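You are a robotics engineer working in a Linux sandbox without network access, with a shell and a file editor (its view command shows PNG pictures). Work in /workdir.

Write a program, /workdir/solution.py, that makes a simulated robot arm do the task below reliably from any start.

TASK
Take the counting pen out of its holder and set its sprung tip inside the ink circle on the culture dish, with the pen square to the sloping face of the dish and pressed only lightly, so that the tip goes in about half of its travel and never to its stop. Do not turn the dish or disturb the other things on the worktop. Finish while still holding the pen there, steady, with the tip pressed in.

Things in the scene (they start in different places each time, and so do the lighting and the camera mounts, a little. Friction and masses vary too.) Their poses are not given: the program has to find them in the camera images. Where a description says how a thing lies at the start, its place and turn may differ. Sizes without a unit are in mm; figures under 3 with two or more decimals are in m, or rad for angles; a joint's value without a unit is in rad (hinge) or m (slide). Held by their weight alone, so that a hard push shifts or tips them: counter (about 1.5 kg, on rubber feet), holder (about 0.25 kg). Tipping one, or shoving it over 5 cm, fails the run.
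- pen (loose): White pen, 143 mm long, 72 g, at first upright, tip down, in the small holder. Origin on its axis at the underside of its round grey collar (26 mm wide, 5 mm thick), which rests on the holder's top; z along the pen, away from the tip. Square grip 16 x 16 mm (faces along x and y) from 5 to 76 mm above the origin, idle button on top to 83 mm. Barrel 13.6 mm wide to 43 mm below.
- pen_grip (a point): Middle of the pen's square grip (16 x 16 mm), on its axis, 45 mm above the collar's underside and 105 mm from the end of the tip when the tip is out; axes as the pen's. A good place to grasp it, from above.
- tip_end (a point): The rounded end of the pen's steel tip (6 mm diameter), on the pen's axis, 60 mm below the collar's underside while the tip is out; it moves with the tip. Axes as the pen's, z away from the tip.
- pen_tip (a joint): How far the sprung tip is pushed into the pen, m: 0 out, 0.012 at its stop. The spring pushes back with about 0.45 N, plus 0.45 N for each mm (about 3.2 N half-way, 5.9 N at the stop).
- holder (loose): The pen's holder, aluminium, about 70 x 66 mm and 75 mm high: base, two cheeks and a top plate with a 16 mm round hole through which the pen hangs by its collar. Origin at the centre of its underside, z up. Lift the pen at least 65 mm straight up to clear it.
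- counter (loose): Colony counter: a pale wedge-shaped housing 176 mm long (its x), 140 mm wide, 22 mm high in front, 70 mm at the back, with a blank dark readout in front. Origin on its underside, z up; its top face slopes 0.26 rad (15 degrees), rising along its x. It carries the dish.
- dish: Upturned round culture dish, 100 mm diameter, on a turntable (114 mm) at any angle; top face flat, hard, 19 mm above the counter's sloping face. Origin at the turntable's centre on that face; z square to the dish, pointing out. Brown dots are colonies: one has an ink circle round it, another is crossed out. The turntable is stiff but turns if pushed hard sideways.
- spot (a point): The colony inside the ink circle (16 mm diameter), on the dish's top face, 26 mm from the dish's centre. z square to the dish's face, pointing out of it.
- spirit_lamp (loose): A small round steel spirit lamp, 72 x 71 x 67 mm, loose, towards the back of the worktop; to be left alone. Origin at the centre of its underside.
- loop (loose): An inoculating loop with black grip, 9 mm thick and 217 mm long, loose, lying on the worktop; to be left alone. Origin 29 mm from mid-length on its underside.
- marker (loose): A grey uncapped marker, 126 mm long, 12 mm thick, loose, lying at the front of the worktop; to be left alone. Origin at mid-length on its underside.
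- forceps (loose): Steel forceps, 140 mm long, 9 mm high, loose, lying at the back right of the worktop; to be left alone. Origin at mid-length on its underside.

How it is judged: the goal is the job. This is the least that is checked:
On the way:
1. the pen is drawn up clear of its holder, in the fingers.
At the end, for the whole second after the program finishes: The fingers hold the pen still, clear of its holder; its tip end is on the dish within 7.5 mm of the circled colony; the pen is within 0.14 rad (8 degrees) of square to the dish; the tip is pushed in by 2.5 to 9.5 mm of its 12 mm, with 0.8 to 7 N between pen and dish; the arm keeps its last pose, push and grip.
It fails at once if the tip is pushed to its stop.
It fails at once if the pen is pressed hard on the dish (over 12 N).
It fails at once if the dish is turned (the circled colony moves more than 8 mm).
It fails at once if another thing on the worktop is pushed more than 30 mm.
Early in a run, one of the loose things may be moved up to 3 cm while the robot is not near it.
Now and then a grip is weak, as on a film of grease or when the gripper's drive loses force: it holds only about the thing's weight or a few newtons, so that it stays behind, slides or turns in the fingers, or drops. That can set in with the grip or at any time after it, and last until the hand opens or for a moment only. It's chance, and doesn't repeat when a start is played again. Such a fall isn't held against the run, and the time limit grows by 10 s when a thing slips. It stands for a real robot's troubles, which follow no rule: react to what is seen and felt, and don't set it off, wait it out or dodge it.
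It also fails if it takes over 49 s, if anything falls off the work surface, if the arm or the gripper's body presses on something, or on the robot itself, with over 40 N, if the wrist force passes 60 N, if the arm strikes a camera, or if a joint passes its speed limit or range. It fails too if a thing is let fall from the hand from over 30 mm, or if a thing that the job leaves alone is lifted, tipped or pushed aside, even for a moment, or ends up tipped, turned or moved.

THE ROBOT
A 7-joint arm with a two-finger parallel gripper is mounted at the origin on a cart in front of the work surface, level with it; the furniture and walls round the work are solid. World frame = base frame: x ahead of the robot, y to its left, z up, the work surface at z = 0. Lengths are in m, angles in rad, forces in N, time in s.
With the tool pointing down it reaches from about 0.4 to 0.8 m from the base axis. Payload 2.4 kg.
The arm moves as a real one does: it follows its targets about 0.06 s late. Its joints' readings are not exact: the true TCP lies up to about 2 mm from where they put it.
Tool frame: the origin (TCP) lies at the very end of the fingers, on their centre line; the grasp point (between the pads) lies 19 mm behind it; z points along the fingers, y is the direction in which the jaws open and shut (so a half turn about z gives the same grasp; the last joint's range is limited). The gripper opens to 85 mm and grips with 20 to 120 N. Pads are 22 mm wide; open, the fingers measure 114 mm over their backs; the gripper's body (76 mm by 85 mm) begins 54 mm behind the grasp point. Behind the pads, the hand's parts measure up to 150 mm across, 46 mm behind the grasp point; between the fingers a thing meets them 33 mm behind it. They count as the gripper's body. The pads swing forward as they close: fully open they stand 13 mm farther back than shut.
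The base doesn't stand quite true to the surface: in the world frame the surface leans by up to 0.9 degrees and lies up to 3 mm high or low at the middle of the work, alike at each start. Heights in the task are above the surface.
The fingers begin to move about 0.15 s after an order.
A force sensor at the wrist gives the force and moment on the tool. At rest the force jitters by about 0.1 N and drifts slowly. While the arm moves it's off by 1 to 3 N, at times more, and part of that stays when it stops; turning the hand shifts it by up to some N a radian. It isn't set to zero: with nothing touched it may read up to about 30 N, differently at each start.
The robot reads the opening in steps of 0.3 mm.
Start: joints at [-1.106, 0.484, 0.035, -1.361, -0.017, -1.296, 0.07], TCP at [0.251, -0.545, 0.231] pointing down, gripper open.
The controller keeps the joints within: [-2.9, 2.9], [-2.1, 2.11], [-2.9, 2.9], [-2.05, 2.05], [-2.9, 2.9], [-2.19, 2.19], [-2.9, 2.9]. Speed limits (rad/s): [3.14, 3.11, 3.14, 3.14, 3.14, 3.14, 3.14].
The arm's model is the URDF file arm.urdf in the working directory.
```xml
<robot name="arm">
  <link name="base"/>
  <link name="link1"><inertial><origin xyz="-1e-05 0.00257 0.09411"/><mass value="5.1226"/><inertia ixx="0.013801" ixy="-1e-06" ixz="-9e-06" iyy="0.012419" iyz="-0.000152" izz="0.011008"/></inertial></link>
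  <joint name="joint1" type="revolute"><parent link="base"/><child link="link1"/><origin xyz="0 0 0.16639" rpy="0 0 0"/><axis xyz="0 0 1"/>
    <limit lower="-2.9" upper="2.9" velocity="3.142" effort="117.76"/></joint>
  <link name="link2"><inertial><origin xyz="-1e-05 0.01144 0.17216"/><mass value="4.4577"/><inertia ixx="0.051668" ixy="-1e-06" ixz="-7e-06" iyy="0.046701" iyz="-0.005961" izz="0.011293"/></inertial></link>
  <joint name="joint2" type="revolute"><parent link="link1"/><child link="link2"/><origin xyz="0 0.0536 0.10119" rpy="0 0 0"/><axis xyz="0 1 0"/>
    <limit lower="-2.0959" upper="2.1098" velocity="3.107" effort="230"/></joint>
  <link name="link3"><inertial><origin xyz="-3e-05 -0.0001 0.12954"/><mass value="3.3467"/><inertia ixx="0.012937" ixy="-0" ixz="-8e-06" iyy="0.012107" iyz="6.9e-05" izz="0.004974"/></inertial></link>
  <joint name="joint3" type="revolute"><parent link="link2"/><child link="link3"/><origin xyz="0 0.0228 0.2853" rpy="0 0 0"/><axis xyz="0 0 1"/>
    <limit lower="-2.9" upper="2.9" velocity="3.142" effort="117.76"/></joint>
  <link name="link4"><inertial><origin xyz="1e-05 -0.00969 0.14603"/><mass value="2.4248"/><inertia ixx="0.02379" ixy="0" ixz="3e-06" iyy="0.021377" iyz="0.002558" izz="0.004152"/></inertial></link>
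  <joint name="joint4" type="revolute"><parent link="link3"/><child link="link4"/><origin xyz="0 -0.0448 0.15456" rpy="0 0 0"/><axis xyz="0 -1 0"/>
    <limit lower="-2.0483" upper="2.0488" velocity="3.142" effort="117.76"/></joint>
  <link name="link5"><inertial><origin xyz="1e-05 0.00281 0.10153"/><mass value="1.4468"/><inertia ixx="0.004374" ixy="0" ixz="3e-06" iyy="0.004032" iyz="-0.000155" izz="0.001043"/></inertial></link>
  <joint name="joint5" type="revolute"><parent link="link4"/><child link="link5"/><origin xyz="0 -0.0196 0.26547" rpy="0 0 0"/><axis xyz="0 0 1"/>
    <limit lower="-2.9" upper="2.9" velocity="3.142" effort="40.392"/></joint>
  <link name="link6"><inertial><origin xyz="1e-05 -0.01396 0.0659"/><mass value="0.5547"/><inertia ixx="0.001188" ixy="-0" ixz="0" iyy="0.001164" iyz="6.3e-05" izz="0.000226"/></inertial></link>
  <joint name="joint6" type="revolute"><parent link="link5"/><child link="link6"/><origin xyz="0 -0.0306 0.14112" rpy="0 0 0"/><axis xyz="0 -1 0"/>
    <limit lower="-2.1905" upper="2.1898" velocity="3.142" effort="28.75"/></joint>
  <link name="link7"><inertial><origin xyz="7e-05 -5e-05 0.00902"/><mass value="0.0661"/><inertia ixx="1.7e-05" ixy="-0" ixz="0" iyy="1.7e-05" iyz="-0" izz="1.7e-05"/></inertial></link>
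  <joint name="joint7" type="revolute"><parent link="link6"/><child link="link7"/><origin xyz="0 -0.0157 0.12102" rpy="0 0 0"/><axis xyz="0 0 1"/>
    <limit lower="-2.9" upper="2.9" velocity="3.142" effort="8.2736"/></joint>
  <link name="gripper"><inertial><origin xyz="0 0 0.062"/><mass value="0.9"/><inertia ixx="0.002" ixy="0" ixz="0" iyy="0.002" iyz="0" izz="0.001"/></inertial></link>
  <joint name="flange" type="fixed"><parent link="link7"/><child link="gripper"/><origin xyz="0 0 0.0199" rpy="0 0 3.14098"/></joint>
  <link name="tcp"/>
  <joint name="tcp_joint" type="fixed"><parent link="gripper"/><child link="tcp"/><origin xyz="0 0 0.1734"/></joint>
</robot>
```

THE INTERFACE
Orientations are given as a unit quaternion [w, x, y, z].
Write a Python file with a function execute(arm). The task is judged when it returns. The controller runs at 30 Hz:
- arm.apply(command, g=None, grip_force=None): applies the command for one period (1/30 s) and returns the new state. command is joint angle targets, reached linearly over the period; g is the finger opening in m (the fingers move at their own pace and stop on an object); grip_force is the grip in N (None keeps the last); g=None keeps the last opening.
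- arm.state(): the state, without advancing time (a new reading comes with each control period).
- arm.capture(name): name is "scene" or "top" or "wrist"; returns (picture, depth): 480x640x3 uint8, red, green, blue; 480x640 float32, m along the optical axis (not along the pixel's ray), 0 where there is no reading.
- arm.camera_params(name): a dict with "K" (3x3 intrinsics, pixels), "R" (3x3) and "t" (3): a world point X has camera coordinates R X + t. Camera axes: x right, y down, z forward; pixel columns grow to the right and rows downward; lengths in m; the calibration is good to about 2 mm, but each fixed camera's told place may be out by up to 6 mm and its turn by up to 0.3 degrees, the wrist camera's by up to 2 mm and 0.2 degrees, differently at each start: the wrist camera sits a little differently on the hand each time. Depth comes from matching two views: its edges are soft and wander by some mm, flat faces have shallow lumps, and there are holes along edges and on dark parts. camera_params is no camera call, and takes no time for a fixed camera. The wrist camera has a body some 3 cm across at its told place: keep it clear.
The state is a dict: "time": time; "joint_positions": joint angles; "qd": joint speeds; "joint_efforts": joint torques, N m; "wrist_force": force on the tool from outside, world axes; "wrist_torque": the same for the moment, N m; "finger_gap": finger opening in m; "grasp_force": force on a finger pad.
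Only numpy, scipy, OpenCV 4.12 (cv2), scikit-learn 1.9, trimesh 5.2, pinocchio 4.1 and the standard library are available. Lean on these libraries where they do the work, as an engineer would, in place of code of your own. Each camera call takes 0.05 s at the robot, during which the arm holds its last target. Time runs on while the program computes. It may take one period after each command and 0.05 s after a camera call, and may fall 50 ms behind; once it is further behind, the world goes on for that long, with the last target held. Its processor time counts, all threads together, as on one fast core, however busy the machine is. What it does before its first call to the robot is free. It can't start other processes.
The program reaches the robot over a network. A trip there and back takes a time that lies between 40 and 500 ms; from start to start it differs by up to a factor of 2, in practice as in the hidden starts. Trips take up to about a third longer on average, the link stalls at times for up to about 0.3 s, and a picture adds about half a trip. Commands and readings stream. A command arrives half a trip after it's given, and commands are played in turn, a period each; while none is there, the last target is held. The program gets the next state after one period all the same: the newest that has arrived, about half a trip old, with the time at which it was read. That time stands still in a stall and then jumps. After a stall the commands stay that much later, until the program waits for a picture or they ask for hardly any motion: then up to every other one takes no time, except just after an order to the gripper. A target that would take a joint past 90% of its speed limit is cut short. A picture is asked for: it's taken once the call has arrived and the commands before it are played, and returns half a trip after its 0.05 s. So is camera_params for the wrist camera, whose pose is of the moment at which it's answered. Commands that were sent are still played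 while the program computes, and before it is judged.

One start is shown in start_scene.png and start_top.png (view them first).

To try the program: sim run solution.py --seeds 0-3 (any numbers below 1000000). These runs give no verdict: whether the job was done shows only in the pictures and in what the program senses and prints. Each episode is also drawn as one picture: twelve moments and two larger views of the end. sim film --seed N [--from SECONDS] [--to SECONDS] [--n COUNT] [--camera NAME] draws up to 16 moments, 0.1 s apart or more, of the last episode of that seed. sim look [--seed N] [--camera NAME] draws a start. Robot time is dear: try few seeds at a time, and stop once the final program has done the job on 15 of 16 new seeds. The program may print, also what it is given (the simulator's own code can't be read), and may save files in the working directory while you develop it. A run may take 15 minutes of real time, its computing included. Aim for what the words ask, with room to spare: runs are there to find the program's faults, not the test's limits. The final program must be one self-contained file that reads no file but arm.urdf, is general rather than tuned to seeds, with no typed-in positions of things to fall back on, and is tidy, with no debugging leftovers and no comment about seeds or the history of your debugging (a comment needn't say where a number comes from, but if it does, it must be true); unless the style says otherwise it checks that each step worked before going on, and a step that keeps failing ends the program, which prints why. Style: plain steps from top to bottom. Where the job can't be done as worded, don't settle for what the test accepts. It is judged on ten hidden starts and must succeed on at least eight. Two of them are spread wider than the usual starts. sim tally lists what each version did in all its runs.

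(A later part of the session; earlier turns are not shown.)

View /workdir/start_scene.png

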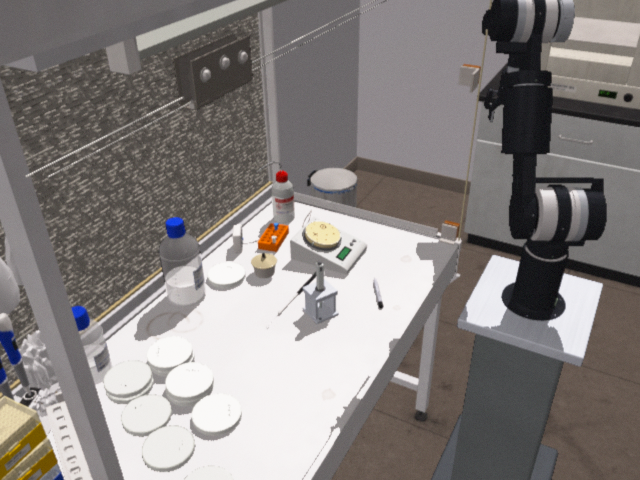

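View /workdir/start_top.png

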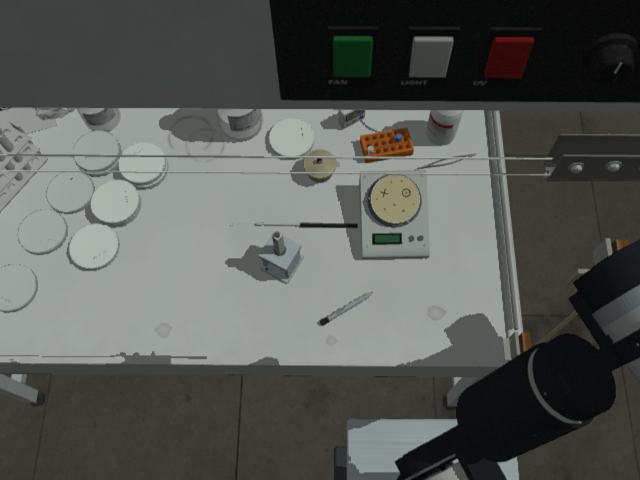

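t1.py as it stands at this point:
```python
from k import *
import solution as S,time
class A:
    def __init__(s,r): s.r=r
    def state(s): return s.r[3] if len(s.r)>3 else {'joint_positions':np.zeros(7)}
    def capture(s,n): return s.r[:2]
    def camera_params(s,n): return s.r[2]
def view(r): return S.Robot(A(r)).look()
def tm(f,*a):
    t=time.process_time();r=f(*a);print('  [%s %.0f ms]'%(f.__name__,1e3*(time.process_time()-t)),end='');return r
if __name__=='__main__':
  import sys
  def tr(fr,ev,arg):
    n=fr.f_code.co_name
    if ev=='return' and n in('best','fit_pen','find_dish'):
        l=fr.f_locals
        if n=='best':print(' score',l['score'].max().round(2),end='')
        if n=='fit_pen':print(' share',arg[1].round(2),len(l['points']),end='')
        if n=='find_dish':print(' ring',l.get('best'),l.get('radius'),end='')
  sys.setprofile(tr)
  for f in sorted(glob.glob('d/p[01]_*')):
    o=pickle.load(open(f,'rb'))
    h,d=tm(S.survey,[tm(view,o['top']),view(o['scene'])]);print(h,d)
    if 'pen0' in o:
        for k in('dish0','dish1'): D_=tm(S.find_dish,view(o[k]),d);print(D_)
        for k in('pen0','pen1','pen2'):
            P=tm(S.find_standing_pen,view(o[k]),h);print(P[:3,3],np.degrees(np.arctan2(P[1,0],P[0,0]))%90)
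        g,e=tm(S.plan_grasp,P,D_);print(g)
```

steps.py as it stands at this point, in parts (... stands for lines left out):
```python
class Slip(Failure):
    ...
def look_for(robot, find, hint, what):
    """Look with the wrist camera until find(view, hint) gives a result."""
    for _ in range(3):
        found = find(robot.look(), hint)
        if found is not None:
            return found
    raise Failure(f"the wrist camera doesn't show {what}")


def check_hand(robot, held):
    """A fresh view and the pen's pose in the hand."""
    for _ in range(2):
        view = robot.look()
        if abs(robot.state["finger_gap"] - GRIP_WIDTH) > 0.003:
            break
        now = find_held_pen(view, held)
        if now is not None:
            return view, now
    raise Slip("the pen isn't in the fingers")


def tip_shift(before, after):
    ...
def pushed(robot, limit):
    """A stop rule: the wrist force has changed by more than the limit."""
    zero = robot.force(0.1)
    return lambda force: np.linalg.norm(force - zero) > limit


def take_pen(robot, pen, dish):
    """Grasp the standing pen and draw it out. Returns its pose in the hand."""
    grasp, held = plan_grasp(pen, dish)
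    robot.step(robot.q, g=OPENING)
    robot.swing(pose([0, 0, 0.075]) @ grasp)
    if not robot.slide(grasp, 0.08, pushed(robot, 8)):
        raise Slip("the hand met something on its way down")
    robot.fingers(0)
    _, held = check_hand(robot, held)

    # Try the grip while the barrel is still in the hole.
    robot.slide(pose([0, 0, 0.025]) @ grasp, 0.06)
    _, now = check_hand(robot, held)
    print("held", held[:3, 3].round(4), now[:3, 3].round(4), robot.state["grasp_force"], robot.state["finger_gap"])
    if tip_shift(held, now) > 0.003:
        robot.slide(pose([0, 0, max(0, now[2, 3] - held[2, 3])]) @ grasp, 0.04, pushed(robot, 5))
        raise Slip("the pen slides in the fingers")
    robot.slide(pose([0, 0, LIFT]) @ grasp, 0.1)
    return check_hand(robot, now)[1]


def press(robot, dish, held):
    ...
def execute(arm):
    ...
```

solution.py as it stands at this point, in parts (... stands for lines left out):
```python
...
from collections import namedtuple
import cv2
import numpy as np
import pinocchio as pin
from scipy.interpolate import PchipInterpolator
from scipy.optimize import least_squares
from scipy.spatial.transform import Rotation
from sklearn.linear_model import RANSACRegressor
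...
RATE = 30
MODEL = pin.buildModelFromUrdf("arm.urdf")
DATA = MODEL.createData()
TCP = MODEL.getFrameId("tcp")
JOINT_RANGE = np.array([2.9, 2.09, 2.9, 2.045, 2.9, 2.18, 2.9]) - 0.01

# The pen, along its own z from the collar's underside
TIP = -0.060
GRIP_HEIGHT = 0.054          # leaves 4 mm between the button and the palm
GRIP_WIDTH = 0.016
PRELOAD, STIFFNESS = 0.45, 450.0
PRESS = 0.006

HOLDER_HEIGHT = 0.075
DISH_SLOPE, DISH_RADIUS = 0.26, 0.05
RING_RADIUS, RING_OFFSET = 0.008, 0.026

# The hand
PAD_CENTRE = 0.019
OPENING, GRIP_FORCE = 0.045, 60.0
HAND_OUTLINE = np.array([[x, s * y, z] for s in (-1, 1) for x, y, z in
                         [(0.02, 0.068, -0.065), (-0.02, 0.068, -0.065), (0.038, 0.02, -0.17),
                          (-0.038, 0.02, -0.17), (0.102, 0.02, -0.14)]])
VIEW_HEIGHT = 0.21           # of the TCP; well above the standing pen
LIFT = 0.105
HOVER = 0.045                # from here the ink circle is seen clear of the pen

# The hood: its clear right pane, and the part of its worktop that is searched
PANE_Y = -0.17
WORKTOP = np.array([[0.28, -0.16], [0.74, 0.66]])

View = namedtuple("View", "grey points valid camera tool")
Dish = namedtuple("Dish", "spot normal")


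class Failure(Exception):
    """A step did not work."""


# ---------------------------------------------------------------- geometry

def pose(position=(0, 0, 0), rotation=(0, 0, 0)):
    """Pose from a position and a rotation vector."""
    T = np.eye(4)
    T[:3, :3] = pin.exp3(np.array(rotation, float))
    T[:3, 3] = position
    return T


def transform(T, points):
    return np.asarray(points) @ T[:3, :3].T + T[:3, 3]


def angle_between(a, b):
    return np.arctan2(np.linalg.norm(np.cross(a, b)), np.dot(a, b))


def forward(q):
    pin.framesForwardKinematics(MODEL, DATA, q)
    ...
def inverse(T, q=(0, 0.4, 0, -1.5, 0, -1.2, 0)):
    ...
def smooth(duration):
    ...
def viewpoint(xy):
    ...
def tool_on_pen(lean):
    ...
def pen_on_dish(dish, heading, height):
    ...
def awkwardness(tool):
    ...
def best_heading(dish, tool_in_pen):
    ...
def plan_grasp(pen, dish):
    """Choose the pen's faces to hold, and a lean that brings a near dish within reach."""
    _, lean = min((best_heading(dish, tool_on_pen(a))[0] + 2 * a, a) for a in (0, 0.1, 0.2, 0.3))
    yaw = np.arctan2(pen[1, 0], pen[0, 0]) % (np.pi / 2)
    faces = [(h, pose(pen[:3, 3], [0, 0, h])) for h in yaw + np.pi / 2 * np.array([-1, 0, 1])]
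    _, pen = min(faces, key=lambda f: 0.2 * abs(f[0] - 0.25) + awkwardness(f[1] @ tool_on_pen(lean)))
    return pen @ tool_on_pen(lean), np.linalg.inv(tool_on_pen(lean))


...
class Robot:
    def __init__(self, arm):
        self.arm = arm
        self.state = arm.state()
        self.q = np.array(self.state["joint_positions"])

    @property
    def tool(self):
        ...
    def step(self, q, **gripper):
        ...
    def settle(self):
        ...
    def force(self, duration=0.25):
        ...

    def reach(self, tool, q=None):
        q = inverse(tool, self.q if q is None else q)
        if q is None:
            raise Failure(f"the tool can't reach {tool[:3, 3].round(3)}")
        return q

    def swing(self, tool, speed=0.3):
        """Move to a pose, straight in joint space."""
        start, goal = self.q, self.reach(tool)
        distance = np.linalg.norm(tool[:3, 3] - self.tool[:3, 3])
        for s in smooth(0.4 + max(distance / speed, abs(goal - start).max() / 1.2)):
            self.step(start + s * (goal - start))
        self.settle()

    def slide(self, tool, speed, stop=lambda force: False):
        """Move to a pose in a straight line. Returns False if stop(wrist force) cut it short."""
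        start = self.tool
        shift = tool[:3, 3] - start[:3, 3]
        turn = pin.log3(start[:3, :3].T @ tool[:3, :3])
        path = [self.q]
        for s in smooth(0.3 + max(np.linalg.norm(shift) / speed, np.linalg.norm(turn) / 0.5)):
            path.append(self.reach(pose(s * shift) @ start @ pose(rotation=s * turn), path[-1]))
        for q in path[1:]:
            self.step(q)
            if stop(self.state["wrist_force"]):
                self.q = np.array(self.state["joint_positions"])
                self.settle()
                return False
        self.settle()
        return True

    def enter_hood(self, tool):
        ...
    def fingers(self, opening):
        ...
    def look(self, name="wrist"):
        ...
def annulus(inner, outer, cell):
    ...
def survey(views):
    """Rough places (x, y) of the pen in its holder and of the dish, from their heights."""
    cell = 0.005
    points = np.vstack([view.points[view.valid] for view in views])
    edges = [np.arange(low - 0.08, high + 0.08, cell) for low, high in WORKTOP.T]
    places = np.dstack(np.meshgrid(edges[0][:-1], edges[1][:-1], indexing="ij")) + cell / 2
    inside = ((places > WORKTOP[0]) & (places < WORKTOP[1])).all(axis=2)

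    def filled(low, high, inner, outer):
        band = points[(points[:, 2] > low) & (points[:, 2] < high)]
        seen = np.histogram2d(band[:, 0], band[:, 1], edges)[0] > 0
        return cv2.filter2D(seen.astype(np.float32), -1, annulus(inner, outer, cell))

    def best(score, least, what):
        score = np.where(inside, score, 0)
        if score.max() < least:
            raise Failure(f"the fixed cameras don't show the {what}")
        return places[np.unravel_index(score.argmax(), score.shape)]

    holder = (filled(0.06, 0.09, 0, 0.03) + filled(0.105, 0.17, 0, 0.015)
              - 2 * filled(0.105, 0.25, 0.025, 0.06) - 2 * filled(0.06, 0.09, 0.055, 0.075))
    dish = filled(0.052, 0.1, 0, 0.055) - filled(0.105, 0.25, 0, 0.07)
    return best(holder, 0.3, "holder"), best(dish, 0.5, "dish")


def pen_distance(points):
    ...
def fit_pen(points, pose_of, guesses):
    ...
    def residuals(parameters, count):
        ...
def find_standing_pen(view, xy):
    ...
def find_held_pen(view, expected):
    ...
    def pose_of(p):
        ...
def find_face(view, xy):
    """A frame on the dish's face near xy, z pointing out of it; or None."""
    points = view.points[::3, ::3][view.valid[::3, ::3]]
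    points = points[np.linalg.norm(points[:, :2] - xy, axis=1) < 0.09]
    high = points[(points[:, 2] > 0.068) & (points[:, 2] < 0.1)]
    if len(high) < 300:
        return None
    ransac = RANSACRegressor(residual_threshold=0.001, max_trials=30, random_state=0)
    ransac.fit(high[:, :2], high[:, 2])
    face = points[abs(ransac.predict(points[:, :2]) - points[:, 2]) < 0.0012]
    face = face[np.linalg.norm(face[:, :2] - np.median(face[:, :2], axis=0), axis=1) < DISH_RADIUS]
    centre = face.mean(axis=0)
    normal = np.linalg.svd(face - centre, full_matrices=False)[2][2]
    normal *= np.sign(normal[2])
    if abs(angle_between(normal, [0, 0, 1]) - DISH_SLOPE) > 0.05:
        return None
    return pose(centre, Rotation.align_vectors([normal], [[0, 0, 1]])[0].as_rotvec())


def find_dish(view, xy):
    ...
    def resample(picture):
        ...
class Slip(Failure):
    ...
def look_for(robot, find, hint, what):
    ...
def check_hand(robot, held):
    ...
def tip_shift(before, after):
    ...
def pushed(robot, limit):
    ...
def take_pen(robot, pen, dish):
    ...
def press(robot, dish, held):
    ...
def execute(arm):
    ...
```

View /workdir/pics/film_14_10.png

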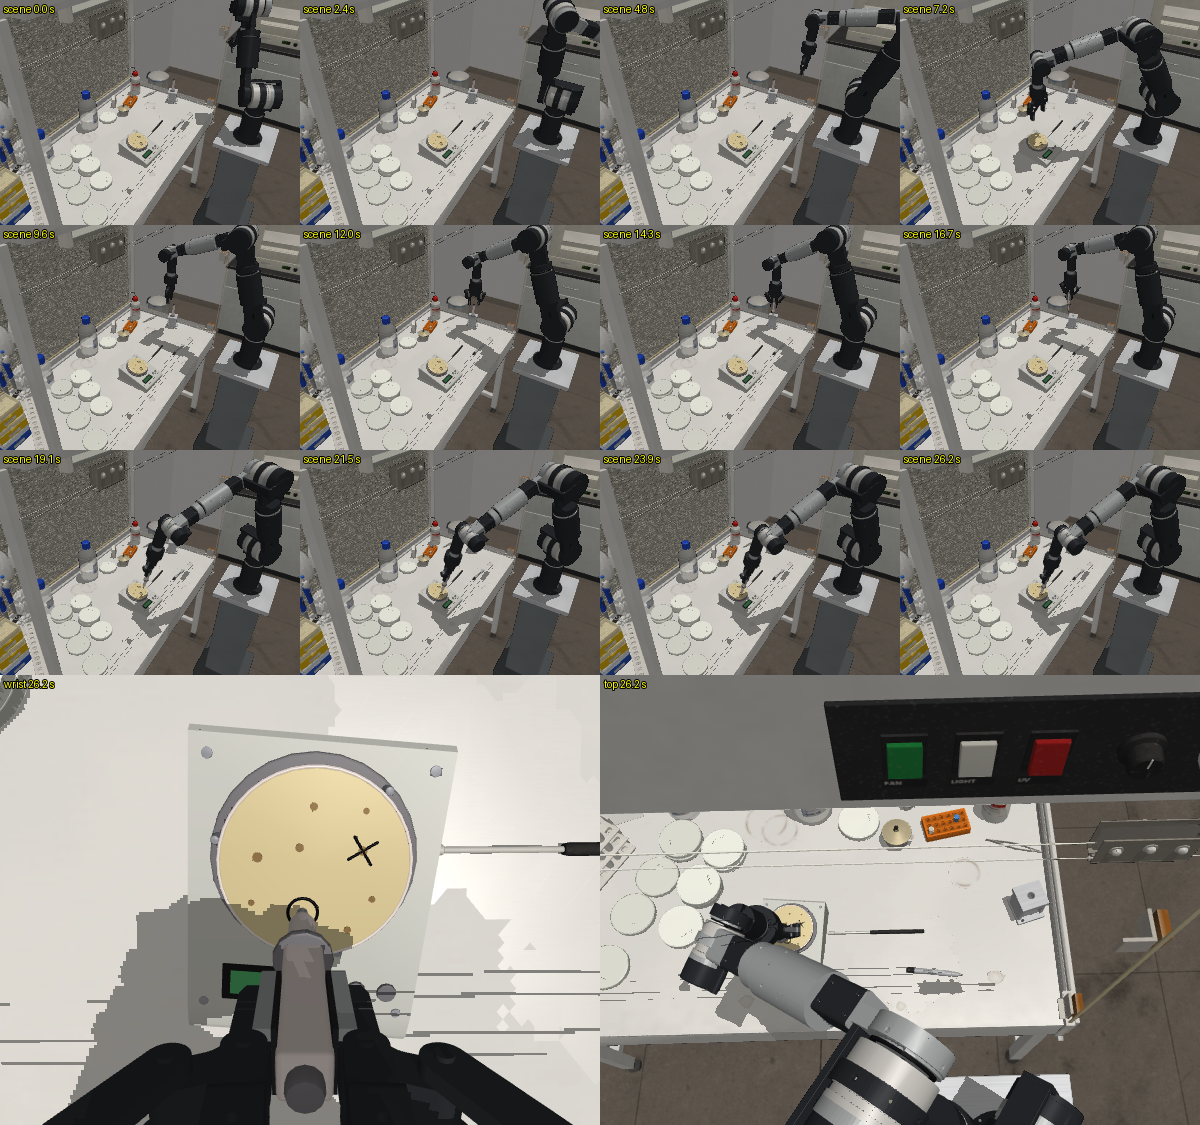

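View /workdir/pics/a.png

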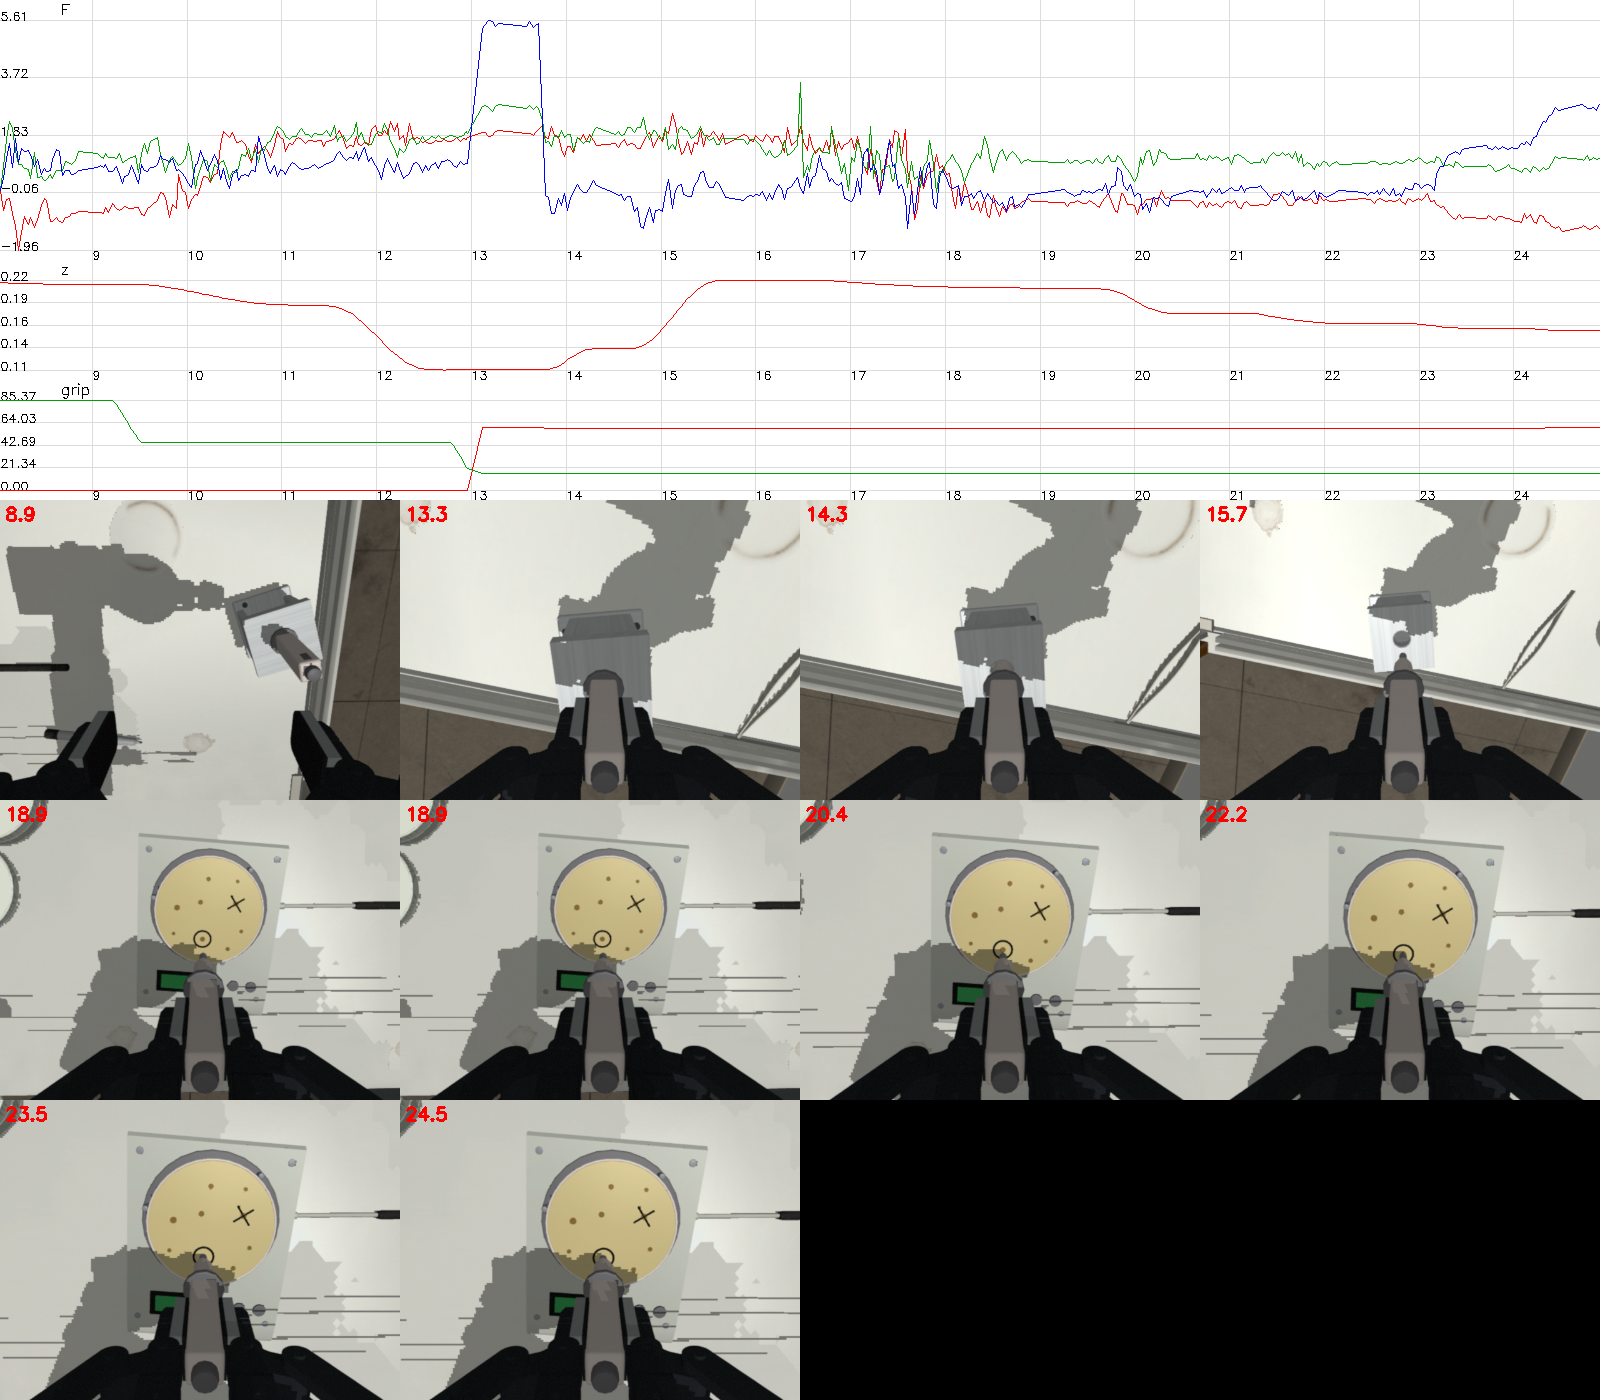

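```bash
cd /workdir; sed -i 's/^LIFT = 0.105/LIFT = 0.11/' base.py; cat > steps.py <<'E'


# ---------------------------------------------------------------- steps

class Slip(Failure):
    """The grasp failed or was lost; a fresh one may work."""


def look_for(robot, find, hint, what):
    """Look with the wrist camera until find(view, hint) gives a result."""
    for _ in range(3):
        found = find(robot.look(), hint)
        if found is not None:
            return found
    raise Failure(f"the wrist camera doesn't show {what}")


def check_hand(robot, held):
    """Measure the pen's pose in the hand afresh. Returns it, and how far the tip has slipped."""
    for _ in range(3):
        now = find_held_pen(robot.look(), held)
        if now is not None and robot.state["finger_gap"] > GRIP_WIDTH / 2:
            return now, np.linalg.norm(tip_of(now) - tip_of(held))
    raise Slip("the pen isn't in the fingers")


def tip_of(pen):
    return transform(pen, [0, 0, TIP])


def pushed(robot, limit):
    """A stop rule: the wrist force has changed by more than the limit."""
    zero = robot.force(0.1)
    return lambda force: np.linalg.norm(force - zero) > limit


def take_pen(robot, pen, dish):
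    """Grasp the standing pen and draw it out. Returns its pose in the hand."""
    grasp, held = plan_grasp(pen, dish)
    robot.step(robot.q, g=OPENING)
    robot.swing(pose([0, 0, 0.075]) @ grasp)
    if not robot.slide(grasp, 0.08, pushed(robot, 8)):
        raise Slip("the hand met something on its way down")
    if abs(robot.fingers(0) - GRIP_WIDTH) > 0.002:
        raise Slip("the fingers didn't close on the flats of the grip")
    seated, _ = check_hand(robot, held)

    # Try the grip while the barrel is still in the hole.
    robot.slide(pose([0, 0, 0.025]) @ grasp, 0.06)
    held, slip = check_hand(robot, seated)
    print("trial", held[:3, 3].round(4), slip, robot.state["grasp_force"])
    if slip > 0.003 or robot.state["grasp_force"] < GRIP_FORCE / 3:
        robot.slide(pose([0, 0, max(0, held[2, 3] - seated[2, 3])]) @ grasp, 0.04, pushed(robot, 5))
        raise Slip("the grip is weak")
    robot.slide(pose([0, 0, LIFT]) @ grasp, 0.1)
    held, slip = check_hand(robot, held)
    print("lifted", held[:3, 3].round(4), slip, robot.state["grasp_force"])
    return held


def press_pen(robot, dish, held):
    """Carry the pen to the dish and lower it in stages, measuring it before each one."""
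    _, heading = best_heading(dish, np.linalg.inv(held))
    robot.swing(pen_on_dish(dish, heading, HOVER) @ np.linalg.inv(held), 0.25)
    dish = look_for(robot, find_dish, dish.spot[:2], "the ink circle")
    zero = robot.force(0.1)
    for _ in range(16):
        held, slip = check_hand(robot, held)
        force = robot.force()
        pen = forward(robot.state["joint_positions"]) @ held
        height = (tip_of(pen) - dish.spot) @ dish.normal
        aside = np.linalg.norm(np.cross(tip_of(pen) - dish.spot, dish.normal))
        tilt = angle_between(pen[:3, 2], dish.normal)
        touching = height < 0.0015
        if not touching:
            zero = force
        push = (force - zero) @ dish.normal
        seen, felt = -height, (push - PRELOAD) / STIFFNESS
        print("t %.1f" % robot.state["time"], held[:3, 3].round(4), "slip %.4f h %.4f lat %.4f tilt %.3f F %.2f" % (slip, height, aside, tilt, push), robot.state["grasp_force"])

        if not touching:
            stage = 0.015 if height > 0.02 else 0.003 if height > 0.005 or aside > 0.002 else -PRESS / 2
            goal = pen_on_dish(dish, heading, stage) @ np.linalg.inv(held)
        elif aside > 0.004 or tilt > 0.07 or abs(seen - felt) > 0.003:
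            goal = pose((0.004 - height) * dish.normal) @ robot.tool
        elif abs((seen + felt) / 2 - PRESS) > 0.001 or slip > 0.0015:
            goal = pose(((seen + felt) / 2 - PRESS) * dish.normal) @ robot.tool
        else:
            print(f"Done: tip {aside * 1e3:.1f} mm from the colony, {np.degrees(tilt):.1f} degrees off "
                  f"square, {seen * 1e3:.1f} mm in by the camera, pressing with {push:.1f} N.")
            return
        limit = max(4.3, push + 0.7)
        robot.slide(goal, 0.05 if height > 0.02 else 0.012, lambda f: (f - zero) @ dish.normal > limit)
    raise Failure("the tip wouldn't settle at half its travel in the circle")


def do_job(robot):
    holder_xy, dish_xy = survey([robot.look("top"), robot.look("scene")])
    robot.enter_hood(viewpoint(dish_xy))
    dish = look_for(robot, find_dish, dish_xy, "the ink circle")
    for _ in range(3):
        robot.swing(viewpoint(holder_xy))
        pen = look_for(robot, find_standing_pen, holder_xy, "the pen in its holder")
        holder_xy = pen[:2, 3]
        print(dish, pen[:3, 3])
        try:
            held = take_pen(robot, pen, dish)
            press_pen(robot, dish, held)
            return
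        except Slip as why:
            print(f"At {robot.state['time']:.1f} s: {why}.")
            robot.fingers(OPENING)
            robot.slide(pose([0, 0, max(0, VIEW_HEIGHT - robot.tool[2, 3])]) @ robot.tool, 0.15)
    raise Failure("no grasp on the pen held")


def execute(arm):
    try:
        do_job(Robot(arm))
    except Failure as why:
        print(f"Stopped: {why}.")
E
cat base.py steps.py rec.py > dev.py; sim run dev.py --seeds 26,33,38,11,15,20,27,29 2>&1 | grep -v drawn
```

```text
seed 26: ran (22.26 s)
  peaks (forces smoothed over 0.04 s; joint_speed as a share of its limit): {'wrist_N': 4.04, 'joint_speed': 0.53}
  printed:
    tag 35662
    Dish(spot=array([ 0.5197379 , -0.05234601,  0.07616718]), normal=array([-0.25023809, -0.00903068,  0.96814221])) [0.57542495 0.25846911 0.07741525]
    trial [ 0.005  -0.      0.0345] 0.0005577242200040622 58.342777490615845
    lifted [ 0.0048 -0.0004  0.0345] 0.0005018611932932701 58.34509313106537
    t 15.5 [ 0.0049 -0.0002  0.0344] slip 0.0002 h 0.0459 lat 0.0004 tilt 0.001 F 0.00 58.41317296028137
    t 16.9 [ 0.005  -0.0003  0.0345] slip 0.0002 h 0.0147 lat 0.0001 tilt 0.001 F 0.00 58.412911891937256
    t 18.6 [ 0.0049 -0.0001  0.0344] slip 0.0002 h 0.0031 lat 0.0003 tilt 0.001 F 0.00 58.41316759586334
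    t 19.9 [ 0.0049 -0.0002  0.0345] slip 0.0001 h -0.0030 lat 0.0001 tilt 0.001 F 1.95 58.65876853466034
    t 20.9 [ 0.0048 -0.0004  0.0344] slip 0.0002 h -0.0058 lat 0.0002 tilt 0.002 F 3.12 58.78068208694458
    Done: tip 0.2 mm from the colony, 0.1 degrees off square, 5.8 mm in by the camera, pressing with 3.1 N.
seed 33: ran (24.9 s, 0.19 s of it while the program computed)
  peaks (forces smoothed over 0.04 s; joint_speed as a share of its limit): {'wrist_N': 4.23, 'joint_speed': 0.53}
  printed:
    tag 4160
    Dish(spot=array([0.57562228, 0.38692276, 0.07149476]), normal=array([-0.25184746, -0.01697523,  0.96761805])) [ 0.43434426 -0.10662923  0.07517742]
    trial [0.0008 0.0004 0.0351] 6.195056390370047e-05 58.31871449947357
    lifted [0.0007 0.0003 0.0351] 0.0005548592523227749 58.33043396472931
    t 18.1 [0.0007 0.0005 0.0351] slip 0.0002 h 0.0446 lat 0.0006 tilt 0.005 F 0.00 58.42231750488281
    t 19.5 [0.0008 0.0002 0.0352] slip 0.0004 h 0.0147 lat 0.0003 tilt 0.001 F 0.00 58.41784715652466
    t 21.2 [0.0006 0.0003 0.0351] slip 0.0004 h 0.0031 lat 0.0004 tilt 0.003 F 0.00 58.41516315937042
    t 22.5 [0.0005 0.0003 0.0352] slip 0.0002 h -0.0030 lat 0.0001 tilt 0.001 F 1.67 58.500856161117554
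    t 23.5 [0.0005 0.0003 0.0352] slip 0.0002 h -0.0062 lat 0.0002 tilt 0.001 F 2.90 58.62143576145172
    Done: tip 0.2 mm from the colony, 0.1 degrees off square, 6.2 mm in by the camera, pressing with 2.9 N.
seed 38: ran (24.2 s, 0.12 s of it while the program computed)
  peaks (forces smoothed over 0.04 s; joint_speed as a share of its limit): {'wrist_N': 4.48, 'joint_speed': 0.53}
  printed:
    tag 77992
    Dish(spot=array([0.43679035, 0.08528463, 0.06964513]), normal=array([-0.24714913,  0.05389003,  0.96747774])) [0.59047635 0.3998586  0.07873145]
    trial [0.0155 0.0005 0.0327] 0.0005693987998376495 59.053325057029724
    lifted [0.0156 0.0005 0.0328] 0.00020029849706194733 59.05131697654724
    t 17.0 [0.0155 0.0005 0.0325] slip 0.0003 h 0.0454 lat 0.0008 tilt 0.006 F 0.00 59.043617248535156
    t 18.7 [0.0156 0.0004 0.0325] slip 0.0001 h 0.0148 lat 0.0001 tilt 0.000 F 0.00 59.03487503528595
    t 20.5 [0.0155 0.0005 0.0325] slip 0.0001 h 0.0030 lat 0.0001 tilt 0.001 F 0.00 59.03606593608856
    t 21.8 [0.0154 0.0003 0.0325] slip 0.0002 h -0.0030 lat 0.0002 tilt 0.001 F 1.63 59.074552059173584
    t 22.8 [0.0155 0.0003 0.0326] slip 0.0001 h -0.0063 lat 0.0002 tilt 0.001 F 3.08 59.177196621894836
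    Done: tip 0.2 mm from the colony, 0.1 degrees off square, 6.3 mm in by the camera, pressing with 3.1 N.
seed 11: ran (22.79 s, 0.18 s of it while the program computed)
  peaks (forces smoothed over 0.04 s; joint_speed as a share of its limit): {'wrist_N': 5.16, 'joint_speed': 0.53}
  printed:
    tag 49313
    Dish(spot=array([ 0.60592576, -0.01782367,  0.07938191]), normal=array([-0.24972628, -0.02086895,  0.96809156])) [0.44100278 0.22101022 0.07727059]
    trial [-0.0003  0.0008  0.0353] 0.0003491058440142685 58.34525406360626
    lifted [-0.0003  0.0005  0.0352] 0.00033692059447456836 58.346444964408875
    t 15.9 [-0.0005  0.0006  0.0354] slip 0.0004 h 0.0453 lat 0.0010 tilt 0.007 F 0.00 58.35392117500305
    t 17.3 [-0.0002  0.0007  0.0354] slip 0.0004 h 0.0148 lat 0.0003 tilt 0.002 F 0.00 58.356061577796936
    t 19.1 [-0.0004  0.001   0.0356] slip 0.0004 h 0.0028 lat 0.0003 tilt 0.001 F 0.00 58.35682153701782
    t 20.4 [-0.0005  0.0009  0.0353] slip 0.0004 h -0.0027 lat 0.0002 tilt 0.002 F 1.42 58.47589552402496
    t 21.4 [-0.0004  0.0008  0.0354] slip 0.0003 h -0.0064 lat 0.0002 tilt 0.001 F 3.17 58.5352349281311
    Done: tip 0.2 mm from the colony, 0.0 degrees off square, 6.4 mm in by the camera, pressing with 3.2 N.
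seed 15: ran (24.12 s, 0.29 s of it while the program computed)
  peaks (forces smoothed over 0.04 s; joint_speed as a share of its limit): {'wrist_N': 3.29, 'joint_speed': 0.53}
  printed:
    tag 14206
    Dish(spot=array([0.42441281, 0.39832961, 0.07164163]), normal=array([-0.24120032, -0.07886088,  0.96726592])) [ 0.52468862 -0.04579137  0.07719463]
    trial [-0.0005 -0.0018  0.0351] 0.0005025415389533787 58.793063163757324
    lifted [-0.0007 -0.0017  0.0351] 0.0005957578823426688 58.7930953502655
    t 17.4 [-0.0007 -0.0016  0.035 ] slip 0.0002 h 0.0452 lat 0.0006 tilt 0.006 F 0.00 58.90475928783417
    t 18.7 [-0.0006 -0.0017  0.0351] slip 0.0002 h 0.0147 lat 0.0001 tilt 0.001 F 0.00 58.91073703765869
    t 20.5 [-0.0007 -0.0014  0.035 ] slip 0.0003 h 0.0030 lat 0.0003 tilt 0.000 F 0.00 58.9095801115036
    t 21.8 [-0.0006 -0.0017  0.0351] slip 0.0003 h -0.0030 lat 0.0003 tilt 0.001 F 1.75 58.992764353752136
    t 22.8 [-0.0007 -0.0015  0.0351] slip 0.0004 h -0.0062 lat 0.0001 tilt 0.001 F 3.05 59.09777641296387
    Done: tip 0.1 mm from the colony, 0.1 degrees off square, 6.2 mm in by the camera, pressing with 3.0 N.
seed 20: ran (23.11 s, 0.4 s of it while the program computed)
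  peaks (forces smoothed over 0.04 s; joint_speed as a share of its limit): {'wrist_N': 4.91, 'joint_speed': 0.53}
  printed:
    tag 70239
    Dish(spot=array([0.57246912, 0.25443271, 0.07196904]), normal=array([-0.24828356,  0.03358152,  0.96810514])) [ 0.51834036 -0.02031236  0.07665901]
    trial [0.0002 0.0003 0.0351] 0.00016999216013302587 58.36374342441559
    lifted [0.     0.0002 0.0351] 0.0005222405228491088 58.363972306251526
    t 16.2 [-0.0001 -0.      0.0352] slip 0.0003 h 0.0452 lat 0.0006 tilt 0.003 F 0.00 58.39934706687927
    t 17.6 [0.0001 0.0003 0.0351] slip 0.0004 h 0.0149 lat 0.0005 tilt 0.001 F 0.00 58.39861571788788
    t 19.4 [0.0001 0.0004 0.0351] slip 0.0001 h 0.0030 lat 0.0001 tilt 0.000 F 0.00 58.399638533592224
    t 20.7 [-0.0001  0.0001  0.0351] slip 0.0004 h -0.0029 lat 0.0004 tilt 0.003 F 1.73 58.56184244155884
    t 21.8 [-0.0001  0.0001  0.0352] slip 0.0001 h -0.0061 lat 0.0004 tilt 0.003 F 2.94 58.72135877609253
    Done: tip 0.4 mm from the colony, 0.1 degrees off square, 6.1 mm in by the camera, pressing with 2.9 N.
seed 27: ran (23.15 s, 0.05 s of it while the program computed)
  peaks (forces smoothed over 0.04 s; joint_speed as a share of its limit): {'wrist_N': 4.98, 'joint_speed': 0.53}
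  printed:
    tag 18742
    Dish(spot=array([0.39498336, 0.23571391, 0.06748661]), normal=array([-0.25425971, -0.0175938 ,  0.96697593])) [ 0.53847551 -0.01162684  0.07529852]
    trial [0.0164 0.0013 0.0323] 0.00033057318943050277 58.87765645980835
    lifted [0.0164 0.0013 0.0324] 6.128625037342202e-05 58.86899650096893
    t 16.3 [0.0165 0.0015 0.0327] slip 0.0004 h 0.0446 lat 0.0015 tilt 0.008 F 0.00 58.87439846992493
    t 17.7 [0.0165 0.0013 0.0324] slip 0.0004 h 0.0151 lat 0.0001 tilt 0.000 F 0.00 58.87059152126312
    t 19.5 [0.0164 0.001  0.0327] slip 0.0004 h 0.0027 lat 0.0003 tilt 0.000 F 0.00 58.85919749736786
    t 20.8 [0.0164 0.0011 0.0324] slip 0.0004 h -0.0027 lat 0.0002 tilt 0.001 F 1.56 58.90137434005737
    t 21.8 [0.0164 0.0013 0.0324] slip 0.0002 h -0.0062 lat 0.0003 tilt 0.001 F 3.09 59.004462361335754
    Done: tip 0.3 mm from the colony, 0.1 degrees off square, 6.2 mm in by the camera, pressing with 3.1 N.
seed 29: ran (24.96 s, 0.38 s of it while the program computed)
  peaks (forces smoothed over 0.04 s; joint_speed as a share of its limit): {'wrist_N': 4.28, 'joint_speed': 0.57}
  printed:
    tag 46993
    Dish(spot=array([0.4158342 , 0.3546146 , 0.07025467]), normal=array([-0.24899099,  0.03112123,  0.96800566])) [ 0.54825396 -0.08768283  0.07630662]
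    trial [-0.0004  0.0003  0.0349] 0.00012207598872411034 58.407867550849915
    lifted [-0.0008  0.0004  0.035 ] 0.0008186723240950289 58.40910851955414
    t 18.1 [-0.0008  0.0004  0.035 ] slip 0.0001 h 0.0456 lat 0.0007 tilt 0.003 F 0.00 58.47408592700958
    t 19.5 [-0.0007  0.0003  0.0349] slip 0.0002 h 0.0149 lat 0.0002 tilt 0.001 F 0.00 58.47699701786041
    t 21.3 [-0.0007  0.0005  0.0349] slip 0.0001 h 0.0030 lat 0.0001 tilt 0.001 F 0.00 58.478068113327026
    t 22.6 [-0.0008  0.0004  0.0352] slip 0.0003 h -0.0032 lat 0.0003 tilt 0.001 F 1.87 58.57838988304138
    t 23.6 [-0.0007  0.0003  0.0349] slip 0.0004 h -0.0058 lat 0.0002 tilt 0.000 F 2.98 58.71187090873718
    Done: tip 0.2 mm from the colony, 0.0 degrees off square, 5.8 mm in by the camera, pressing with 3.0 N.
8 run
```

```bash
cd /workdir; python - <<'E'
s=open('base.py').read()
def rep(a,b):
    global s
    assert s.count(a)==1,a
    s=s.replace(a,b)
rep('''    """A step did not work."""
''','''    """A step did not work."""


class Slip(Failure):
    """The grasp is poor or lost; a fresh one may work."""
''')
rep('''        self.q = np.array(self.state["joint_positions"])

    @property''','''        self.q = np.array(self.state["joint_positions"])
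        self.held = None     # the pen's pose in the tool frame, while it is in the hand

    @property''')
rep('''    def swing(self, tool, speed=0.3):
        """Move to a pose, straight in joint space."""
        start, goal = self.q, self.reach(tool)
        distance = np.linalg.norm(tool[:3, 3] - self.tool[:3, 3])
        for s in smooth(0.4 + max(distance / speed, abs(goal - start).max() / 1.2)):
            self.step(start + s * (goal - start))
        self.settle()
''','''    def move_joints(self, goal, duration):
        start = self.q
        for s in smooth(duration):
            self.step(start + s * (goal - start))
        self.settle()

    def swing(self, tool, speed=0.3):
        """Move to a pose, straight in joint space."""
        goal = self.reach(tool)
        distance = np.linalg.norm(tool[:3, 3] - self.tool[:3, 3])
        self.move_joints(goal, 0.4 + max(distance / speed, abs(goal - self.q).max() / 1.2))
''')
rep('''                self.q = np.array(self.state["joint_positions"])
                self.settle()
''','''                self.move_joints(self.state["joint_positions"], 0.15)
''')
rep('''    high = points[(points[:, 2] > 0.068) & (points[:, 2] < 0.1)]
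    if len(high) < 300:
        return None
''','''    high = points[(points[:, 2] > 0.05) & (points[:, 2] < 0.1)]
    if len(high) < 500:
        return None
    high = high[high[:, 2] > np.percentile(high[:, 2], 97) - 0.015]     # above the counter's back
''')
rep('''def angle_between''','''def raised(T, height):
    return pose([0, 0, height]) @ T


def tip_of(pen):
    return transform(pen, [0, 0, TIP])


def angle_between''')
rep('''    """Choose the pen's faces to hold, and a lean that brings a near dish within reach."""''',
'''    """Choose the faces to hold, and a lean that brings a near dish within reach.

    Returns the tool's pose and the pen's pose in the tool frame.
    """''')
open('base.py','w').write(s)
E
cat > steps.py <<'E'


# ---------------------------------------------------------------- steps

def look_for(robot, find, hint, what):
    """Look with the wrist camera until find(view, hint) gives a result."""
    for _ in range(3):
        found = find(robot.look(), hint)
        if found is not None:
            return found
    raise Failure(f"the wrist camera doesn't show {what}")


def check_hand(robot):
    """Measure the pen's pose in the hand afresh. Returns how far its tip has slipped."""
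    before = robot.held
    for _ in range(4):
        now = find_held_pen(robot.look(), before)
        robot.step(robot.q)
        if robot.state["finger_gap"] < GRIP_WIDTH / 2:
            robot.held = None
            raise Slip("the pen has left the fingers")
        if now is not None:
            robot.held = now
            return np.linalg.norm(tip_of(now) - tip_of(before))
    raise Failure("the wrist camera doesn't show the pen between the fingers")


def gripping(robot):
    return robot.state["grasp_force"] > GRIP_FORCE / 4


def pushed(robot, limit):
    """A stop rule: the wrist force has changed by more than the limit."""
    zero = robot.force(0.1)
    return lambda force: np.linalg.norm(force - zero) > limit


def grasp_pen(robot, pen, dish):
    """Close the fingers on the standing pen. Returns its seat: its pose as they hold it there."""
    grasp, expected = plan_grasp(pen, dish)
    robot.step(robot.q, g=OPENING)
    robot.swing(raised(grasp, 0.075))
    if not robot.slide(grasp, 0.08, pushed(robot, 8)):
        raise Slip("the hand met something on its way down")
    if abs(robot.fingers(0) - GRIP_WIDTH) > 0.002:
        raise Slip("the fingers didn't close on the flats of the grip")
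    robot.held = expected
    check_hand(robot)
    return robot.tool @ robot.held


def draw_pen(robot):
    """Lift the pen straight out, first trying the grip while the barrel is still in the hole."""
    grasp = robot.tool
    for height in (0.025, LIFT):
        robot.slide(raised(grasp, height), 0.09)
        if check_hand(robot) > SLIP or not gripping(robot):
            raise Slip("the grip is weak")


def press_pen(robot, dish):
    """Carry the pen to the dish and lower it in stages, measuring it before each one."""
    _, heading = best_heading(dish, np.linalg.inv(robot.held))
    robot.swing(pen_on_dish(dish, heading, HOVER) @ np.linalg.inv(robot.held), 0.25)
    dish = look_for(robot, find_dish, dish.spot[:2], "the ink circle")
    zero = robot.force(0.1)
    slips = 0
    for _ in range(16):
        slip = check_hand(robot)
        force = robot.force()
        pen = forward(robot.state["joint_positions"]) @ robot.held
        height = (tip_of(pen) - dish.spot) @ dish.normal
        aside = np.linalg.norm(np.cross(tip_of(pen) - dish.spot, dish.normal))
        tilt = angle_between(pen[:3, 2], dish.normal)
        if slip > SLIP:
            slips += 1
            print(f"At {robot.state['time']:.1f} s: the pen has slipped {slip * 1e3:.0f} mm.")

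        if height > 0.0015:
            # In the air: zero the force, and aim for the next stage.
            if (slip > SLIP and slips > 1) or not gripping(robot):
                raise Slip("the grip is weak")
            zero, push = force, 0.0
            stage = 0.015 if height > 0.02 else 0.003 if max(height, 2 * aside) > 0.005 else -PRESS / 2
            goal = pen_on_dish(dish, heading, stage)
        else:
            # On the dish: the camera and the spring's force each tell how far the tip is in.
            push = (force - zero) @ dish.normal
            seen, felt = -height, (push - PRELOAD) / STIFFNESS
            short = PRESS - (seen + felt) / 2
            if aside > 0.004 or abs(seen - felt) > 0.004:
                goal = pose((0.004 + max(seen, felt)) * dish.normal) @ pen
            elif tilt > 0.05:
                goal = pen_on_dish(Dish(tip_of(pen) + seen * dish.normal, dish.normal), heading, height)
            elif abs(short) > 0.001 or slip > SLIP / 2:
                goal = pose(-short * dish.normal) @ pen
            else:
                print(f"Done: tip {aside * 1e3:.1f} mm from the colony and {seen * 1e3:.1f} mm in, "
                      f"{np.degrees(tilt):.1f} degrees off square, pressing with {push:.1f} N.")
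                return
        robot.slide(goal @ np.linalg.inv(robot.held), 0.05 if height > 0.02 else 0.012,
                    lambda f: (f - zero) @ dish.normal > max(PRESS_LIMIT, push + 0.7))
    raise Failure("the tip wouldn't settle at half its travel in the circle")


def put_back(robot, seat):
    """Stand the pen in its holder again, if it is still in the hand, and let go."""
    try:
        if robot.held is not None:
            pen = robot.tool @ robot.held
            if np.linalg.norm(pen[:2, 3] - seat[:2, 3]) > 0.02:
                robot.slide(raised(robot.tool, max(0, seat[2, 3] + LIFT - pen[2, 3])), 0.09)
                robot.swing(raised(seat, LIFT) @ np.linalg.inv(robot.held), 0.25)
                check_hand(robot)
            if (robot.tool @ robot.held)[2, 3] > seat[2, 3] - TIP:
                robot.slide(raised(seat, 0.005 - TIP) @ np.linalg.inv(robot.held), 0.09)
                check_hand(robot)
            robot.slide(seat @ np.linalg.inv(robot.held), 0.04, pushed(robot, 4))
            check_hand(robot)
            if (robot.tool @ robot.held)[2, 3] > seat[2, 3] + 0.02:
                raise Failure("the pen won't go back into its holder")
    except Slip as why:
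        print(f"At {robot.state['time']:.1f} s: {why}.")
    robot.fingers(OPENING)
    robot.held = None
    robot.slide(raised(robot.tool, max(0, VIEW_HEIGHT - robot.tool[2, 3])), 0.15)


def execute(arm):
    robot = Robot(arm)
    try:
        holder_xy, dish_xy = survey([robot.look("top"), robot.look("scene")])
        robot.enter_hood(viewpoint(dish_xy))
        dish = look_for(robot, find_dish, dish_xy, "the ink circle")
        for _ in range(3):
            robot.swing(viewpoint(holder_xy))
            seat = look_for(robot, find_standing_pen, holder_xy, "the pen in its holder")
            holder_xy = seat[:2, 3]
            try:
                seat = grasp_pen(robot, seat, dish)
                draw_pen(robot)
                press_pen(robot, dish)
                return
            except Slip as why:
                print(f"At {robot.state['time']:.1f} s: {why}.")
                put_back(robot, seat)
        raise Failure("three grasps on the pen didn't hold")
    except Failure as why:
        print(f"Stopped: {why}.")
E
python - <<'E'
s=open('/workdir/base.py').read()
s=s.replace("PRESS = 0.006\n","PRESS = 0.006                # half of the tip's travel\nPRESS_LIMIT = 4.3            # N; stops a move well before the tip's stop\n")
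s=s.replace("VIEW_HEIGHT = 0.21 ","SLIP = 0.003                 # a shift of the tip in the hand that counts as a slip\nVIEW_HEIGHT = 0.21 ")
open('/workdir/base.py','w').write(s)
E
cat base.py steps.py > solution.py
cat > inj1.py <<'E'

# fault: the fingers ease off during the trial lift (pen stays behind), first grasp only;
# then on the second grasp the pad force reads low at the dish (forces the put-back trip)
_draw=draw_pen; _grip=gripping; _n=[0]
def draw_pen(robot):
    _n[0]+=1
    if _n[0]==1:
        g=robot.tool; robot.fingers(0.0185); robot.slide(raised(g,0.025),0.09); robot.fingers(0)
        sl=check_hand(robot); print('injected slip',sl,robot.held[:3,3]); raise Slip('injected')
    _draw(robot)
E
cat > inj2.py <<'E'

_press=press_pen; _grip=gripping; _n=[0,0]
def press_pen(robot,dish):
    _n[0]+=1; _press(robot,dish)
def gripping(robot):
    if _n[0]==1 and not _n[1] and robot.state['time']>19: _n[1]=1; return False
    return _grip(robot)
E
cat solution.py inj1.py rec.py > dev1.py; cat solution.py inj2.py rec.py > dev2.py; sim run dev1.py --seeds 38; sim run dev2.py --seeds 10
```

```bash
cd /workdir; cat > t2.py <<'E'
from t1 import *
import sys
def tr(fr,ev,arg):
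    n=fr.f_code.co_name
    if ev=='return' and n in('best','fit_pen','find_dish'):
        l=fr.f_locals
        if n=='best':
            s=l['score'].copy();i=np.unravel_index(s.argmax(),s.shape);m=s.max();cv2.circle(s,(int(i[1]),int(i[0])),16,0,-1);print(' sc %.2f/%.2f'%(m,s.max()),end='')
        if n=='fit_pen':print(' sh %.2f'%arg[1],end='')
        if n=='find_dish':print(' ring %.2f r%.0f'%(l.get('best',0),l.get('radius',0)),end='')
for f in sorted(glob.glob('d/r_*')):
    P=pickle.load(open(f,'rb'))['pics'];V=[view(p) for p in P[:9]]
    sys.setprofile(tr)
    h,d=S.survey(V[:2]);D_=S.find_dish(V[2],d);pen=S.find_standing_pen(V[3],h);g,e=S.plan_grasp(pen,D_)
    for v in V[4:7]: S.find_held_pen(v,e)
    S.find_dish(V[7],D_.spot[:2]);sys.setprofile(None);print(' dxy',np.round(pen[:2,3]-h,3),f)
E
python t2.py
```

```text
seed 38: ran (32.74 s, 0.15 s of it while the program computed)
  peaks (forces smoothed over 0.04 s; joint_speed as a share of its limit): {'wrist_N': 5.51, 'joint_speed': 0.53}
  printed:
    tag 77992
    injected slip 0.02551334441999911 [0.02313548 0.00071114 0.05711024]
    At 13.6 s: injected.
    Done: tip 0.0 mm from the colony and 5.8 mm in, 0.0 degrees off square, pressing with 3.1 N.
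seed 38 drawn, picture: /workdir/pics/film_23_38.png
1 run
seed 10: ran (48.26 s, 0.53 s of it while the program computed)
  peaks (forces smoothed over 0.04 s; joint_speed as a share of its limit): {'wrist_N': 6.39, 'joint_speed': 0.6}
  printed:
    tag 21349
    At 19.5 s: the grip is weak.
    Done: tip 0.2 mm from the colony and 6.2 mm in, 0.0 degrees off square, pressing with 3.0 N.
seed 10 drawn, picture: /workdir/pics/film_24_10.png
1 run
```

```text
 sc 1.43/0.30 sc 1.00/0.47 ring 0.94 r103 sh 0.95 sh 0.81 sh 0.82 sh 0.97 ring 0.93 r103 dxy [0.002 0.002] d/r_14206.pkl
 sc 1.41/0.32 sc 1.00/0.44 ring 0.93 r102 sh 0.96 sh 0.84 sh 0.87 sh 0.95 ring 0.94 r102 dxy [-0.004 -0.004] d/r_18742.pkl
 sc 1.53/0.27 sc 1.00/0.54 ring 0.94 r102 sh 0.96 sh 0.77 sh 0.37 sh 0.81 sh 0.97 ring 0.94 r102 dxy [-0.002  0.002] d/r_21349.pkl
 sc 1.45/0.31 sc 1.00/0.50 ring 0.93 r102 sh 0.95 sh 0.82 sh 0.82 sh 0.98 ring 0.93 r102 dxy [ 0.003 -0.011] d/r_2468.pkl
 sc 1.50/0.30 sc 1.00/0.46 ring 0.94 r103 sh 0.94 sh 0.82 sh 0.82 sh 0.97 ring 0.94 r102 dxy [ 0.003 -0.004] d/r_35662.pkl
 sc 1.50/0.43 sc 0.97/0.45 ring 0.95 r102 sh 0.96 sh 0.77 sh 0.66 sh 0.78 sh 0.70 sh 0.97 ring 0.94 r102 dxy [0.007 0.001] d/r_4160.pkl
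 sc 1.58/0.33 sc 1.00/0.49 ring 0.95 r103 sh 0.95 sh 0.76 sh 0.68 sh 0.77 sh 0.68 sh 0.97 ring 0.94 r103 dxy [ 0.001 -0.005] d/r_46993.pkl
 sc 1.63/0.42 sc 1.00/0.47 ring 0.94 r102 sh 0.93 sh 0.80 sh 0.81 sh 0.97 ring 0.94 r101 dxy [ 0.009 -0.001] d/r_49313.pkl
 sc 1.56/0.47 sc 0.96/0.42 ring 0.94 r102 sh 0.94 sh 0.77 sh 0.75 sh 0.78 sh 0.77 sh 0.97 ring 0.94 r102 dxy [0.001 0.002] d/r_70239.pkl
 sc 1.72/0.30 sc 1.00/0.47 ring 0.92 r102 sh 0.95 sh 0.84 sh 0.56 sh 0.88 sh 0.53 sh 0.89 ring 0.00 r0 dxy [ 0.003 -0.002] d/r_77992.pkl
```

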